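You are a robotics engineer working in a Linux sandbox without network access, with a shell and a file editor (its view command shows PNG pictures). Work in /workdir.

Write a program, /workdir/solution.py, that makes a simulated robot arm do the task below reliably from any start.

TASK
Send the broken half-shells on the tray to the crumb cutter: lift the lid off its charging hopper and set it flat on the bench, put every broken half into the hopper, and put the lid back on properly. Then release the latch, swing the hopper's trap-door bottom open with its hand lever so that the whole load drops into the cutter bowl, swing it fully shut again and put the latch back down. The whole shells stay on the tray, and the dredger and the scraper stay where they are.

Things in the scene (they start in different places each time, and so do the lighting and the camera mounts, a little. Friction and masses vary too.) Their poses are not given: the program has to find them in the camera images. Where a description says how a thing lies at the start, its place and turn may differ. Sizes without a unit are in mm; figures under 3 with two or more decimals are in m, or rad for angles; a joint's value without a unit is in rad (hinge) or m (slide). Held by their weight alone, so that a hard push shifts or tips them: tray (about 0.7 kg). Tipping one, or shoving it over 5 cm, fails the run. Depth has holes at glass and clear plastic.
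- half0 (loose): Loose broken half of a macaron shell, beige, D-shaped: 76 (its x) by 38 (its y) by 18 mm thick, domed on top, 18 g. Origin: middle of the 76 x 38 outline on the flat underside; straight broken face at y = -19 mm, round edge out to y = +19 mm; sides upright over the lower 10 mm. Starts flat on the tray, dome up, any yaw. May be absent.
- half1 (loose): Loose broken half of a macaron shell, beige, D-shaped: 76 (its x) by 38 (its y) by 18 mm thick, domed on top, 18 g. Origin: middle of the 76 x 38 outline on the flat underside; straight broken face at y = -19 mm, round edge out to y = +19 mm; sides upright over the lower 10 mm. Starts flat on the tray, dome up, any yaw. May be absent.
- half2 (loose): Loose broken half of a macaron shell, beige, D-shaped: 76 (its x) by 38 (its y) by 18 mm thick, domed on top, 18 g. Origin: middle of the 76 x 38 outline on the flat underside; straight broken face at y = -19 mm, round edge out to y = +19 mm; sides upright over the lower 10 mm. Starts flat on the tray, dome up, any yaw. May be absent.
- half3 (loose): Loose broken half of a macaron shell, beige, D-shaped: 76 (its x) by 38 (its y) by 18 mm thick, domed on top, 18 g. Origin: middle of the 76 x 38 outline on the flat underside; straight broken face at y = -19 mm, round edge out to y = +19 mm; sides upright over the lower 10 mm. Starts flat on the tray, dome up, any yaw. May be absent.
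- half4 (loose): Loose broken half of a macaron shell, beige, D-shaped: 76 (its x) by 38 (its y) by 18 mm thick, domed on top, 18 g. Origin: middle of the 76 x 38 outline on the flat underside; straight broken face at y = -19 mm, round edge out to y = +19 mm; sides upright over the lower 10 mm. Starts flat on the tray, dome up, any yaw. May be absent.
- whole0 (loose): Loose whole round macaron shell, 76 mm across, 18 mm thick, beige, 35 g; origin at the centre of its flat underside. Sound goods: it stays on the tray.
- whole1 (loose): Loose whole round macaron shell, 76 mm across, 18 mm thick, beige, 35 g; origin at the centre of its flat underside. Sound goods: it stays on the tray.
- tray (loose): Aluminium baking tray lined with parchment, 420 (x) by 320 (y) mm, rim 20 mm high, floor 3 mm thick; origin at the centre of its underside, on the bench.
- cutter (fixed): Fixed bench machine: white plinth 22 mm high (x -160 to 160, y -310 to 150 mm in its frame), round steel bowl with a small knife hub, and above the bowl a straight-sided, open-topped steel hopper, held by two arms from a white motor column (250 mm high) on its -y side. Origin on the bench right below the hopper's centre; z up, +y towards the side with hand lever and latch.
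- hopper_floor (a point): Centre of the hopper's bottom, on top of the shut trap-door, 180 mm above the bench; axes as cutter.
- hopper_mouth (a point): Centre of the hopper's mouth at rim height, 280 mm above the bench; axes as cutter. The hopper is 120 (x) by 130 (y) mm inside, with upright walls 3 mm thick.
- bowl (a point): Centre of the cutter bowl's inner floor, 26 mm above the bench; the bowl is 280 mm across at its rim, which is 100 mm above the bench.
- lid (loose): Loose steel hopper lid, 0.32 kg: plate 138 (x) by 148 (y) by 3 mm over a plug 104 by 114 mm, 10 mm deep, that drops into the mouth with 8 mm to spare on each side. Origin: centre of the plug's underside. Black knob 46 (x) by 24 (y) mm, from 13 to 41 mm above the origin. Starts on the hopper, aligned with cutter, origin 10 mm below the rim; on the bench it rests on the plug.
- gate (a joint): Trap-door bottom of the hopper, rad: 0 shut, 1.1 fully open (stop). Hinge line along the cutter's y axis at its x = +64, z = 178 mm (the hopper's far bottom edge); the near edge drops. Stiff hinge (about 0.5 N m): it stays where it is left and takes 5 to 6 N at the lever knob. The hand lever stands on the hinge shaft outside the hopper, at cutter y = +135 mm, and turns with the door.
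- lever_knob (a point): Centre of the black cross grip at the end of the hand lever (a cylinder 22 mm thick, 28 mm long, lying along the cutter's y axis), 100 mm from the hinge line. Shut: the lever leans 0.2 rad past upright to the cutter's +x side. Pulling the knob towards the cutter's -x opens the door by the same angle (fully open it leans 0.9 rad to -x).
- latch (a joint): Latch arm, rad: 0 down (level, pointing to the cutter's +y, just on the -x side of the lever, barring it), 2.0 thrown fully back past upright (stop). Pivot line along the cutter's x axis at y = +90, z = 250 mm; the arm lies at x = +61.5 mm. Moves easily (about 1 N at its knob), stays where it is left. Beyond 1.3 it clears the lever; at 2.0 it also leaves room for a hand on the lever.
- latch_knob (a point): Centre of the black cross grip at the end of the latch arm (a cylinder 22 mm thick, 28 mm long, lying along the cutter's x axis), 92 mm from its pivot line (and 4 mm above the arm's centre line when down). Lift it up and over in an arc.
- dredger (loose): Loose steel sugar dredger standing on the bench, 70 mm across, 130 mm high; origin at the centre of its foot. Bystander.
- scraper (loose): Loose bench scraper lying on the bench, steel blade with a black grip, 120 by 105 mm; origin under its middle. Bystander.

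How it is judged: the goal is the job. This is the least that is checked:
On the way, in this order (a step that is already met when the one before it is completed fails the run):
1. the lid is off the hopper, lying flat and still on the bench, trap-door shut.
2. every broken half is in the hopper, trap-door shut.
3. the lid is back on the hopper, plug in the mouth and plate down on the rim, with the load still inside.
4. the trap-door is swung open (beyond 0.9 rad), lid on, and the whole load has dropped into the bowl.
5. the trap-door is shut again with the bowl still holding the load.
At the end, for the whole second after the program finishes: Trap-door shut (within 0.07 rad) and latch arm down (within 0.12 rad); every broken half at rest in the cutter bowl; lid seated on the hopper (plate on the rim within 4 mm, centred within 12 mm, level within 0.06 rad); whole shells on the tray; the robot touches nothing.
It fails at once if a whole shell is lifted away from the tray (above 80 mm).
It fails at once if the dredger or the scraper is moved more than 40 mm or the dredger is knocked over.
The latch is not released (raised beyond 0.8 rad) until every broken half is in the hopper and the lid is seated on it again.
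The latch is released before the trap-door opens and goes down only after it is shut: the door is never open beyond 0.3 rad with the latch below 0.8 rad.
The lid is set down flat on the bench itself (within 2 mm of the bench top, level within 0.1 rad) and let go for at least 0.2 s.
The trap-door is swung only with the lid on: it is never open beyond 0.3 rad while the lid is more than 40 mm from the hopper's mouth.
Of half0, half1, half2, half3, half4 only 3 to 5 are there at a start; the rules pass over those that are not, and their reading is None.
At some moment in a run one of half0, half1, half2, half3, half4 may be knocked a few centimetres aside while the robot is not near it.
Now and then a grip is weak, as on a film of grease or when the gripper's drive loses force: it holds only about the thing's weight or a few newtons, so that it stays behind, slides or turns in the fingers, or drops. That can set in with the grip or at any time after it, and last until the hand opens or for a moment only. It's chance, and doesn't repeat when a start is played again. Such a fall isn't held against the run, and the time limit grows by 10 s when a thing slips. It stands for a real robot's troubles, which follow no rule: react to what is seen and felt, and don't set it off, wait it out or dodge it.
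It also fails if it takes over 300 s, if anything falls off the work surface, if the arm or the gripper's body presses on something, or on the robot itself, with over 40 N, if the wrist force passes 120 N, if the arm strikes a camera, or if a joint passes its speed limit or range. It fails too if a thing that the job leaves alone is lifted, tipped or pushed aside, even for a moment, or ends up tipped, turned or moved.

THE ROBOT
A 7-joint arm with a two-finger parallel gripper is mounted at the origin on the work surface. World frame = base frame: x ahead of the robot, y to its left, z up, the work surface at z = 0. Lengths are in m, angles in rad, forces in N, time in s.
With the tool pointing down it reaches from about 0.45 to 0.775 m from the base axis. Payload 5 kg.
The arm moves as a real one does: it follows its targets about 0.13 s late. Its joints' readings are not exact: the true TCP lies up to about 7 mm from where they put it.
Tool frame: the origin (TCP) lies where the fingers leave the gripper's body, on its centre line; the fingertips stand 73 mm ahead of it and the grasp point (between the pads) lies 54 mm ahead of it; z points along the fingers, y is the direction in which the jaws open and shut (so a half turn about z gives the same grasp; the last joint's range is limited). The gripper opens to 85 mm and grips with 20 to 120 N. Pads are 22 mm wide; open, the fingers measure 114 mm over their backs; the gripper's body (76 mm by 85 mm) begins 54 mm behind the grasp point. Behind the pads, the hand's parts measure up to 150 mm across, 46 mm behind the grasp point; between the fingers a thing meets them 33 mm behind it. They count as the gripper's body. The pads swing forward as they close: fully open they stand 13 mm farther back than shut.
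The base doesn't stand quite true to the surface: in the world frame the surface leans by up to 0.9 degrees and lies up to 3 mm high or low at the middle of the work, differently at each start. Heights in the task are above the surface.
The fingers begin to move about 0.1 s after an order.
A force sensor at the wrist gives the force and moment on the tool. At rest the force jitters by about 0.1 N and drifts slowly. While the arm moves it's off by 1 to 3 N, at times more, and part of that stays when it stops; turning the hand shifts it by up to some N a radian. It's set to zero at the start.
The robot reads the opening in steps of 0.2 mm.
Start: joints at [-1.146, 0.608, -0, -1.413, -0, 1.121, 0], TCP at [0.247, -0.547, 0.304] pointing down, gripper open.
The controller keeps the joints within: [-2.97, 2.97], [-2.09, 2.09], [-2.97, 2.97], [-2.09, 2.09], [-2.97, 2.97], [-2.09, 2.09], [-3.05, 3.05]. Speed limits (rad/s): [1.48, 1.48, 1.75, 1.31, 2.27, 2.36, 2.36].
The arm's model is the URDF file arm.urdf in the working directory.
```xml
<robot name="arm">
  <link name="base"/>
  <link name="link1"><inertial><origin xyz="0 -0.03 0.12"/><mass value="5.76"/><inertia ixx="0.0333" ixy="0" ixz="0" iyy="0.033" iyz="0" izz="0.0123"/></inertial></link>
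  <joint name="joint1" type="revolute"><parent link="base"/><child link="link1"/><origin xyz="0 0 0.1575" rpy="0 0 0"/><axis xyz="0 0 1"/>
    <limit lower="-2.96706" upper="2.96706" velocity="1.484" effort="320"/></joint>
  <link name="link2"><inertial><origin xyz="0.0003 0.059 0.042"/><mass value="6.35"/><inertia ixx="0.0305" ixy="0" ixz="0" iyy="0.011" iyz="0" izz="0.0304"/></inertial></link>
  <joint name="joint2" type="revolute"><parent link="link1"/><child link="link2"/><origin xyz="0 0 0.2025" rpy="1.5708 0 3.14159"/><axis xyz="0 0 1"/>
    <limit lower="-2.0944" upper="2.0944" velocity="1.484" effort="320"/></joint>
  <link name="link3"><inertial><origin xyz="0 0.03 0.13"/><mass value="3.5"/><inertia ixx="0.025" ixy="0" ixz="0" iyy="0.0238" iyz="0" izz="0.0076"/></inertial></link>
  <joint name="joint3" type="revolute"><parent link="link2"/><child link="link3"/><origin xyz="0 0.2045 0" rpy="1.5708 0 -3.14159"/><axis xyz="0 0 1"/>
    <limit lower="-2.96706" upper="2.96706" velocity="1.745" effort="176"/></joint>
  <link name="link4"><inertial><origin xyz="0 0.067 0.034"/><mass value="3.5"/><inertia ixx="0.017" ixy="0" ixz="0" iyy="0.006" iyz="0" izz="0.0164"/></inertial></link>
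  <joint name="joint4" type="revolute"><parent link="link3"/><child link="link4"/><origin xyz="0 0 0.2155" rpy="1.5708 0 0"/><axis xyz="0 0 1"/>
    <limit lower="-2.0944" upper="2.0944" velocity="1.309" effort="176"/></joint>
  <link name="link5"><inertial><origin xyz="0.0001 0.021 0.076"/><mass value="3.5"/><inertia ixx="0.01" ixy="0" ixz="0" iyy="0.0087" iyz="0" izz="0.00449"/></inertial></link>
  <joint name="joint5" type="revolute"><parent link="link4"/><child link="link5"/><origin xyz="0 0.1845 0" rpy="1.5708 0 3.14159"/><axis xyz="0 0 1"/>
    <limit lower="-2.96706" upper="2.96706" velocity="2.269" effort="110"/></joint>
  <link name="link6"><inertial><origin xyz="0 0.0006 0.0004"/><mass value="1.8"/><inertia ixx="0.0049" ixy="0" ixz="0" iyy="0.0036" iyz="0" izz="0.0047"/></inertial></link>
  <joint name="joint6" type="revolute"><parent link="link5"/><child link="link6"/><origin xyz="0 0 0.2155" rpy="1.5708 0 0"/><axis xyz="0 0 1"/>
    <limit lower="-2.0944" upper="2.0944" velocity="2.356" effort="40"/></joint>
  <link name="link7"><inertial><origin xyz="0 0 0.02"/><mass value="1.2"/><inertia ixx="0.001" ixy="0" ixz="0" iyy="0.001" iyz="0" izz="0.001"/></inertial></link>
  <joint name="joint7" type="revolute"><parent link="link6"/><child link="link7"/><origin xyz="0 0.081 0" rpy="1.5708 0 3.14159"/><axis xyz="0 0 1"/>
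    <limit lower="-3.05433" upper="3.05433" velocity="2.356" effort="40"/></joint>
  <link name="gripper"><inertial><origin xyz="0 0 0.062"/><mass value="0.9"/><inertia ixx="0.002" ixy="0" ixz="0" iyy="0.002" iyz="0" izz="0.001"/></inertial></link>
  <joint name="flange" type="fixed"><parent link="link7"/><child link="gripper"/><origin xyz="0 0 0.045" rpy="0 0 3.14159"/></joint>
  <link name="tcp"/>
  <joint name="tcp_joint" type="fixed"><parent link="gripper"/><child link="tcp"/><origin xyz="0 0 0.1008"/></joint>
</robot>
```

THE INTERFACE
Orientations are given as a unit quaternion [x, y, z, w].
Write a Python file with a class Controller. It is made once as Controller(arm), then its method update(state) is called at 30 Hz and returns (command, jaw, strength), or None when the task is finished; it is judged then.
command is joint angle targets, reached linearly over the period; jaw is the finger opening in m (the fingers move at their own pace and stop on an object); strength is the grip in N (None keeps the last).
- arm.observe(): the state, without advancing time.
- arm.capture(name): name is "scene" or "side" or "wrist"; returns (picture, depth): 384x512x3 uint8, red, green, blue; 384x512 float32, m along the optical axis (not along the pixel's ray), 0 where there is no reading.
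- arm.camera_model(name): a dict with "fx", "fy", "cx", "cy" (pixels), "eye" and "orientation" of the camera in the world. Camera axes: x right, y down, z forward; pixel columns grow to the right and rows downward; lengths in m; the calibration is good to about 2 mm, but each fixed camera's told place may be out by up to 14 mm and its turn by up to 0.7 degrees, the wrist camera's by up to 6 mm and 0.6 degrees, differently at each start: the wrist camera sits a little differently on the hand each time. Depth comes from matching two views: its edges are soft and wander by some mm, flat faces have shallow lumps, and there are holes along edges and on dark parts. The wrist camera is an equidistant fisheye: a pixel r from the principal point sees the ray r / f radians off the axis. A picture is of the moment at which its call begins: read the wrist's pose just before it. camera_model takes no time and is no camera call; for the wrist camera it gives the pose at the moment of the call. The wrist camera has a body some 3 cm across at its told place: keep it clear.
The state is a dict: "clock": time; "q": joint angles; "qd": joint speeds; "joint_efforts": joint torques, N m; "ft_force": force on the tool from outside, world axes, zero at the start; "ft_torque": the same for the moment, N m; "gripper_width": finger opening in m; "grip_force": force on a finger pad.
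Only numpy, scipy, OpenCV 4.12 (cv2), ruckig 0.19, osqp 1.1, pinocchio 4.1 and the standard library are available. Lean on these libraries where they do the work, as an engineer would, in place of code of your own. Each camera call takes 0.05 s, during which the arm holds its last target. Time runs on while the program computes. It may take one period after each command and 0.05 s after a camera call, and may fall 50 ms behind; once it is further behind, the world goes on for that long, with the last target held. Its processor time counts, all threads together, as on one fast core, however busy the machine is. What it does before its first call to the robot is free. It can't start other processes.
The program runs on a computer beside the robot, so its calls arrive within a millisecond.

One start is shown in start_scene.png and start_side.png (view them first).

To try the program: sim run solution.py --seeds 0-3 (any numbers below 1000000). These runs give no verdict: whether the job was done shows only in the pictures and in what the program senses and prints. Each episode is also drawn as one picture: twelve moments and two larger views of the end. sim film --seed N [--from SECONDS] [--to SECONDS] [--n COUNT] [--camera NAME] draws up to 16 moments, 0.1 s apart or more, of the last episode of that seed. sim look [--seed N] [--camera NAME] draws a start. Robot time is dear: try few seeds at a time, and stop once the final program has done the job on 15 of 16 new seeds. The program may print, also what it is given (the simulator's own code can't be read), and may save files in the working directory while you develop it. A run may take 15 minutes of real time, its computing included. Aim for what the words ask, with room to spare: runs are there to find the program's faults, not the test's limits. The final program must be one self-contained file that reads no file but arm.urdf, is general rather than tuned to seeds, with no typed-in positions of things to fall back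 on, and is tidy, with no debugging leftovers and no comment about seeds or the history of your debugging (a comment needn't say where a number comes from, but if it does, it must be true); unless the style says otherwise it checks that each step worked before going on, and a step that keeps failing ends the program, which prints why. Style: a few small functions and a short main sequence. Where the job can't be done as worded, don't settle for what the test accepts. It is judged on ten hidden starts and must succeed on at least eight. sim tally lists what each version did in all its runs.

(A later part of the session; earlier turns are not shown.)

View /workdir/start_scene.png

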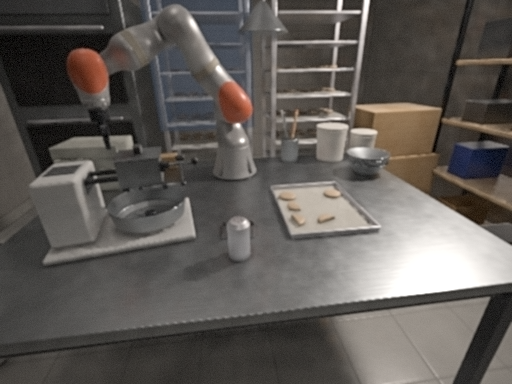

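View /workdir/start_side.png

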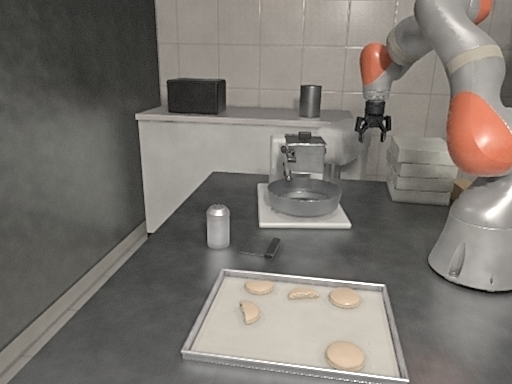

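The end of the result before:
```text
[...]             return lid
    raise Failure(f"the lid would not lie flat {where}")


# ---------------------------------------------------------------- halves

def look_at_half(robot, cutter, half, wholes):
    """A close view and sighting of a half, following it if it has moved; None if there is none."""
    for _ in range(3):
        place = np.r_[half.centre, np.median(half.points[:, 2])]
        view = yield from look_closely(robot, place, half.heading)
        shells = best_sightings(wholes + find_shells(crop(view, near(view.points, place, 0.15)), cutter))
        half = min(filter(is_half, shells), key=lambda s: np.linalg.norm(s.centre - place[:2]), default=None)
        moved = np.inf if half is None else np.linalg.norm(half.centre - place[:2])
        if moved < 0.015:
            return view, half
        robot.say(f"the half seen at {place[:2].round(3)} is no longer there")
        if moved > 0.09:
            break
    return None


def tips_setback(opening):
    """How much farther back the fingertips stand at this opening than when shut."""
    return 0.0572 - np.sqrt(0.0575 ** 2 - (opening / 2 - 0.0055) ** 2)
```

```bash
cd /workdir; (sim run solution.py --seeds 0-1 > o0 2>&1 & sim run solution.py --seeds 100-101 > o1 2>&1 & wait); cat o0 o1
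```

```text
seed 0: ran (192.91 s, 0.21 s of it while the program computed)
  peaks (forces smoothed over 0.04 s; joint_speed as a share of its limit): {'wrist_N': 27.68, 'joint_speed': 0.69}
  printed:
      15.6 s  cutter at [ 0.429 -0.331  0.003], turned 0.05 rad; wrist camera off by [ 3.8 -2.8  3.4] mm
      44.6 s  lid on the bench: off by [ 0.3 -0.1 -0.8] mm, tilted 0.001 rad
      44.6 s  0 halves put in the hopper; 5 halves and 2 whole shells outside it
      52.4 s  half at [0.488 0.304]: gripped across it at 36.5 mm
      65.0 s  half at [0.485 0.207]: gripped across it at 36.8 mm
      78.1 s  half at [0.394 0.32 ]: gripped across it at 36.8 mm
      91.6 s  half at [0.405 0.427]: gripped across it at 36.5 mm
     101.7 s  the half seen at [0.38  0.215] is no longer there
     105.9 s  half at [0.318 0.23 ]: gripped across it at 36.5 mm
     122.1 s  5 halves put in the hopper; 0 halves and 2 whole shells outside it
     139.8 s  lid on the hopper: off by [ 0.3 -0.4  0.1] mm, tilted 0.000 rad
     153.9 s  latch at 2.00 rad, wanted at 2.00
     165.8 s  lever at 1.09 rad, wanted at 1.10
     176.4 s  lever at -0.03 rad, wanted at -0.02
     178.8 s  about 7.6 halves' worth in the bowl, of 5
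     191.6 s  latch at -0.01 rad, wanted at 0.00
     191.6 s  done
seed 1: ran (179.08 s, 0.1 s of it while the program computed)
  peaks (forces smoothed over 0.04 s; joint_speed as a share of its limit): {'wrist_N': 24.21, 'joint_speed': 0.69}
  printed:
      15.3 s  cutter at [ 0.385 -0.294  0.006], turned 0.16 rad; wrist camera off by [2.8 3.6 2.8] mm
      43.4 s  lid on the bench: off by [ 0.8 -0.2 -0.8] mm, tilted 0.001 rad
      43.4 s  0 halves put in the hopper; 4 halves and 2 whole shells outside it
      51.0 s  half at [0.512 0.179]: gripped across it at 36.5 mm
      59.5 s  the half seen at [0.612 0.201] is no longer there
      65.4 s  half at [0.577 0.254]: gripped along it at 71.5 mm
      77.5 s  half at [0.405 0.17 ]: gripped across it at 36.8 mm
      90.7 s  half at [0.376 0.388]: gripped across it at 36.8 mm
     107.4 s  4 halves put in the hopper; 0 halves and 2 whole shells outside it
     125.5 s  lid on the hopper: off by [-0.3 -0.3  0.1] mm, tilted 0.000 rad
     139.5 s  latch at 2.00 rad, wanted at 2.00
     151.5 s  lever at 1.10 rad, wanted at 1.10
     162.1 s  lever at -0.02 rad, wanted at -0.02
     164.6 s  about 5.4 halves' worth in the bowl, of 4
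     177.7 s  latch at 0.00 rad, wanted at 0.00
     177.7 s  done
seed 0 drawn, picture: /workdir/pics/film_29_0.png
seed 1 drawn, picture: /workdir/pics/film_29_1.png
2 run
seed 100: ran (177.8 s, 0.1 s of it while the program computed)
  peaks (forces smoothed over 0.04 s; joint_speed as a share of its limit): {'wrist_N': 22.73, 'joint_speed': 0.69}
  printed:
      15.2 s  cutter at [ 0.445 -0.252  0.004], turned 0.18 rad; wrist camera off by [ 4.2 -0.1  0.8] mm
      43.9 s  lid on the bench: off by [0.1 0.2 0.9] mm, tilted 0.002 rad
      43.9 s  0 halves put in the hopper; 4 halves and 2 whole shells outside it
      51.8 s  half at [0.479 0.336]: gripped across it at 37.7 mm
      64.0 s  half at [0.673 0.209]: gripped across it at 36.8 mm
      77.1 s  half at [0.512 0.45 ]: gripped across it at 36.8 mm
      89.8 s  half at [0.584 0.33 ]: gripped across it at 36.8 mm
     105.7 s  4 halves put in the hopper; 0 halves and 2 whole shells outside it
     124.9 s  lid on the hopper: off by [-0.6 -0.5  0.2] mm, tilted 0.001 rad
     139.0 s  latch at 2.01 rad, wanted at 2.00
     150.8 s  lever at 1.09 rad, wanted at 1.10
     161.3 s  lever at -0.03 rad, wanted at -0.03
     163.8 s  about 5.9 halves' worth in the bowl, of 4
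     176.4 s  latch at 0.00 rad, wanted at 0.00
     176.4 s  done
seed 101: ran (195.47 s, 0.14 s of it while the program computed)
  peaks (forces smoothed over 0.04 s; joint_speed as a share of its limit): {'wrist_N': 28.15, 'joint_speed': 0.69}
  printed:
      15.9 s  cutter at [ 0.415 -0.264  0.   ], turned 0.01 rad; wrist camera off by [ 2.7 -0.7  5.2] mm
      45.5 s  lid on the bench: off by [-0.3 -0.1 -2.3] mm, tilted 0.004 rad
      45.5 s  0 halves put in the hopper; 5 halves and 2 whole shells outside it
      53.6 s  half at [0.394 0.46 ]: gripped across it at 36.8 mm
      67.0 s  half at [0.605 0.242]: gripped across it at 36.8 mm
      80.1 s  half at [0.496 0.351]: gripped across it at 36.8 mm
      89.3 s  the half seen at [0.503 0.236] is no longer there
      93.3 s  half at [0.472 0.238]: gripped across it at 36.5 mm
     106.2 s  half at [0.606 0.358]: gripped across it at 36.5 mm
     122.5 s  5 halves put in the hopper; 0 halves and 2 whole shells outside it
     142.1 s  lid on the hopper: off by [-0.1 -0.1  0.2] mm, tilted 0.001 rad
     156.1 s  latch at 1.99 rad, wanted at 2.00
     168.0 s  lever at 1.08 rad, wanted at 1.10
     178.5 s  lever at -0.03 rad, wanted at -0.03
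     181.0 s  about 5.9 halves' worth in the bowl, of 5
     194.1 s  latch at -0.01 rad, wanted at 0.00
     194.1 s  done
seed 100 drawn, picture: /workdir/pics/film_30_100.png
seed 101 drawn, picture: /workdir/pics/film_30_101.png
2 run
```

```bash
cd /workdir; cat > chk.py <<'E'
import re,sys,subprocess,cv2,numpy as np
txt=''.join(open(f).read() for f in sys.argv[1:]);rows=[]
for m in re.finditer(r'seed (\d+): (?:ran|stopped)(.*?)(?=\nseed )',txt,re.S):
    s=m[1];a=re.findall(r'([\d.]+) s  about .* of (\d)',m[2]);pic=re.search(rf'seed {s} drawn, picture: (\S+)',txt)[1]
    end=cv2.imread(pic)[675:];end=cv2.resize(end,(960,360))
    if a:
        t=float(a[-1][0]);o=subprocess.run(f'sim film --seed {s} --from {t-1.65:.2f} --to {t:.2f} --n 2 --camera wrist',shell=True,capture_output=True,text=True).stdout
        im=cv2.imread(o.split()[-1]);print(s,im.shape);im=im[:,:im.shape[0]*8//3];im=cv2.resize(im,(960,360))
    else: im=end*0
    r=np.hstack([im,end]);cv2.putText(r,f'seed {s} n={a and a[-1][1]}',(5,345),0,.9,(0,255,0),2);rows.append(r)
cv2.imwrite('a.png',np.vstack(rows))
E
python3 chk.py o0 o1; cp o0 f0; cp o1 f1
```

View /workdir/a.png

```text
0 (450, 1200, 3)
1 (450, 1200, 3)
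100 (450, 1200, 3)
101 (450, 1200, 3)
```

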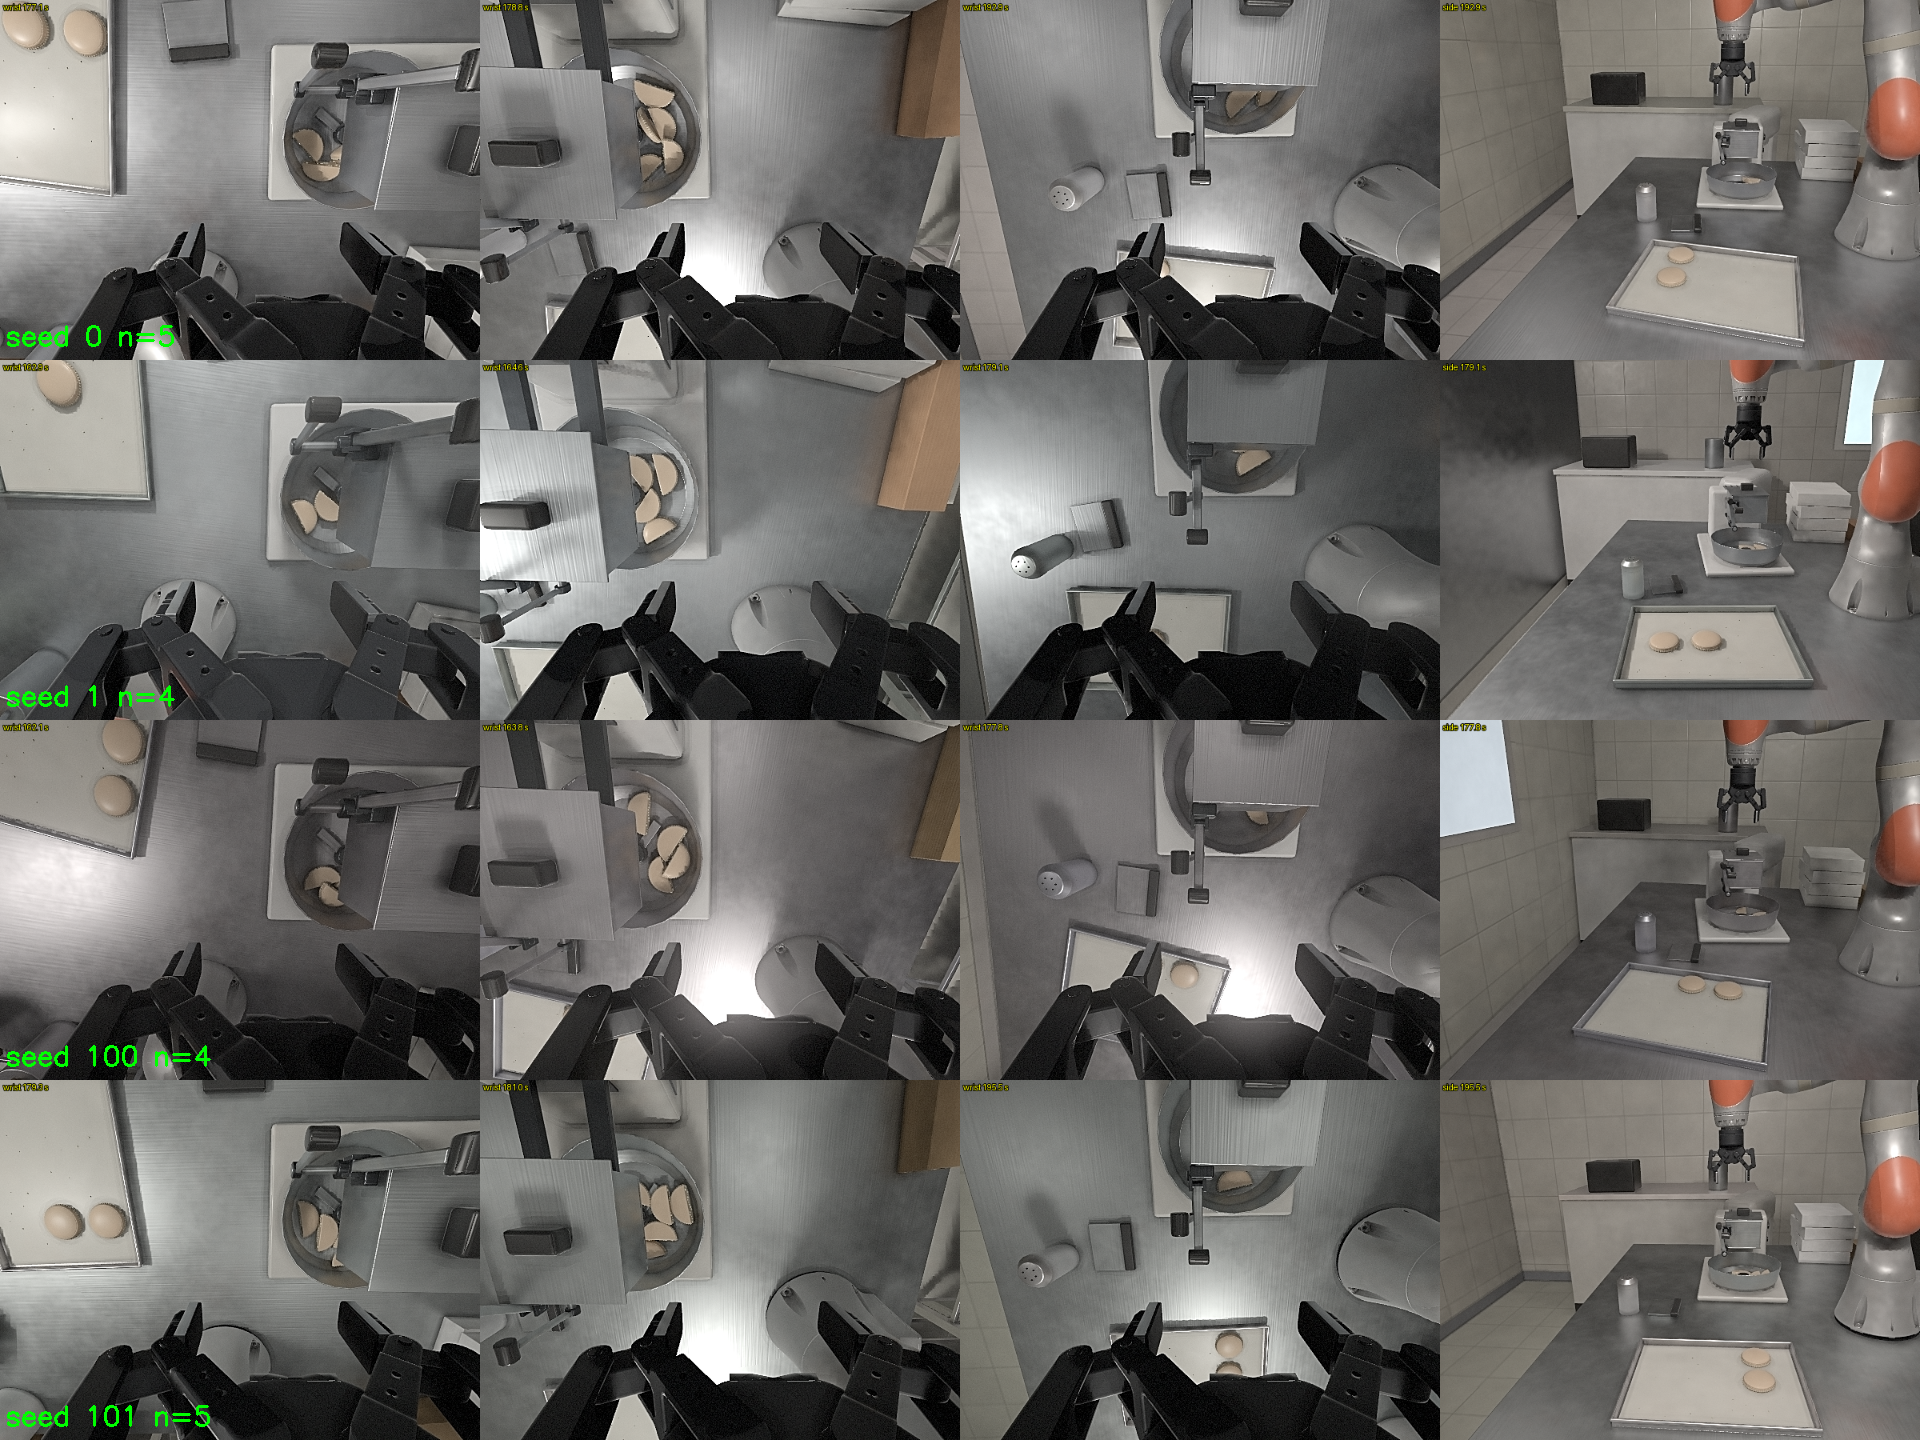

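```bash
cd /workdir; sim run solution.py --seeds 102-105 > f2 2>&1; cat f2; python3 chk.py f2
```

View /workdir/a.png

```text
seed 102: ran (163.62 s, 0.1 s of it while the program computed)
  peaks (forces smoothed over 0.04 s; joint_speed as a share of its limit): {'wrist_N': 25.27, 'joint_speed': 0.69}
  printed:
      15.0 s  cutter at [ 0.525 -0.367 -0.001], turned -0.11 rad; wrist camera off by [-2.1  0.7 -2.7] mm
      41.8 s  lid on the bench: off by [-0.7 -0.4 -0.4] mm, tilted 0.002 rad
      41.8 s  0 halves put in the hopper; 3 halves and 2 whole shells outside it
      50.6 s  half at [0.432 0.457]: gripped across it at 33.8 mm
      63.8 s  half at [0.507 0.319]: gripped across it at 36.5 mm
      76.4 s  half at [0.607 0.211]: gripped across it at 36.8 mm
      91.9 s  3 halves put in the hopper; 0 halves and 2 whole shells outside it
     110.1 s  lid on the hopper: off by [0.1 0.4 0.2] mm, tilted 0.000 rad
     123.9 s  latch at 1.99 rad, wanted at 2.00
     135.7 s  lever at 1.08 rad, wanted at 1.10
     146.2 s  lever at -0.05 rad, wanted at -0.05
     148.9 s  about 4.0 halves' worth in the bowl, of 3
     162.3 s  latch at -0.01 rad, wanted at -0.01
     162.3 s  done
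seed 103: ran (177.67 s, 0.14 s of it while the program computed)
  peaks (forces smoothed over 0.04 s; joint_speed as a share of its limit): {'wrist_N': 43.07, 'joint_speed': 0.69}
  printed:
      15.4 s  cutter at [ 0.481 -0.278 -0.   ], turned 0.23 rad; wrist camera off by [ 2.7 -3.1  2.9] mm
      34.2 s  the lid slipped out of the fingers
      36.2 s  lid on the bench: off by [284.6  55.5 269.7] mm, tilted 0.007 rad
      48.8 s  lid on the bench: off by [-1.1 -0.5 -1.2] mm, tilted 0.002 rad
      48.8 s  0 halves put in the hopper; 3 halves and 2 whole shells outside it
      56.8 s  half at [0.634 0.123]: gripped across it at 36.5 mm
      68.2 s  half at [0.622 0.222]: gripped across it at 36.5 mm
      79.7 s  half at [0.536 0.1  ]: gripped across it at 36.5 mm
      95.0 s  3 halves put in the hopper; 0 halves and 2 whole shells outside it
     112.9 s  lid on the hopper: off by [0.4 0.4 0.1] mm, tilted 0.001 rad
     126.9 s  latch at 2.01 rad, wanted at 2.00
     138.4 s  lever at 0.85 rad, wanted at 1.10
     144.5 s  lever at 0.85 rad, wanted at 1.10
     150.7 s  lever at 1.07 rad, wanted at 1.10
     160.9 s  lever at -0.06 rad, wanted at -0.06
     163.4 s  about 3.1 halves' worth in the bowl, of 3
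     176.3 s  latch at 0.00 rad, wanted at 0.00
     176.3 s  done
seed 104: ran (178.85 s, 0.13 s of it while the program computed)
  peaks (forces smoothed over 0.04 s; joint_speed as a share of its limit): {'wrist_N': 26.24, 'joint_speed': 0.69}
  printed:
      15.5 s  cutter at [ 0.432 -0.363  0.001], turned -0.06 rad; wrist camera off by [3.8 1.4 2.3] mm
      42.7 s  lid on the bench: off by [1.  0.7 1.5] mm, tilted 0.002 rad
      42.7 s  0 halves put in the hopper; 4 halves and 2 whole shells outside it
      49.1 s  half at [0.507 0.341]: gripped across it at 36.8 mm
      61.9 s  half at [0.499 0.242]: gripped across it at 36.8 mm
      72.0 s  the half seen at [0.412 0.462] is no longer there
      79.3 s  half at [0.459 0.449]: gripped across it at 36.8 mm
      92.9 s  half at [0.617 0.335]: gripped across it at 36.5 mm
     109.2 s  4 halves put in the hopper; 0 halves and 2 whole shells outside it
     125.5 s  lid on the hopper: off by [-0.6 -0.4  0. ] mm, tilted 0.001 rad
     139.5 s  latch at 2.01 rad, wanted at 2.00
     151.7 s  lever at 1.11 rad, wanted at 1.10
     162.3 s  lever at -0.01 rad, wanted at 0.00
     164.7 s  about 6.5 halves' worth in the bowl, of 4
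     177.5 s  latch at 0.00 rad, wanted at 0.00
     177.5 s  done
seed 105: ran (204.8 s, 0.18 s of it while the program computed)
  peaks (forces smoothed over 0.04 s; joint_speed as a share of its limit): {'wrist_N': 24.47, 'joint_speed': 0.69}
  printed:
      15.9 s  cutter at [ 0.429 -0.212  0.007], turned -0.11 rad; wrist camera off by [-0.4 -5.4  2.6] mm
      44.8 s  lid on the bench: off by [ 0.  -0.6 -0.6] mm, tilted 0.001 rad
      44.8 s  0 halves put in the hopper; 6 halves and 2 whole shells outside it
      54.5 s  half at [0.496 0.058]: gripped across it at 37.7 mm
      55.8 s  the half slipped out of the fingers
      63.0 s  half at [0.704 0.164]: gripped across it at 36.8 mm
      79.5 s  half at [0.604 0.17 ]: gripped across it at 36.8 mm
      88.1 s  the half seen at [0.498 0.168] is no longer there
      92.3 s  half at [0.454 0.186]: gripped across it at 36.8 mm
     100.8 s  the half seen at [0.676 0.16 ] is no longer there
     103.7 s  the half seen at [0.569 0.037] is no longer there
     109.3 s  half at [0.493 0.062]: gripped across it at 37.0 mm
     124.1 s  4 halves put in the hopper; 1 halves and 2 whole shells outside it
     126.8 s  the half seen at [0.571 0.035] is no longer there
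     152.0 s  lid on the hopper: off by [-0.2  0.   0.1] mm, tilted 0.001 rad
     166.2 s  latch at 2.03 rad, wanted at 2.00
     178.0 s  lever at 1.10 rad, wanted at 1.10
     188.5 s  lever at -0.02 rad, wanted at -0.02
     190.9 s  about 4.9 halves' worth in the bowl, of 4
     203.4 s  latch at 0.00 rad, wanted at 0.00
     203.4 s  done
seed 102 drawn, picture: /workdir/pics/film_34_102.png
seed 103 drawn, picture: /workdir/pics/film_34_103.png
seed 104 drawn, picture: /workdir/pics/film_34_104.png
seed 105 drawn, picture: /workdir/pics/film_34_105.png
4 run
102 (450, 1200, 3)
103 (450, 1200, 3)
104 (450, 1200, 3)
105 (450, 1200, 3)
```

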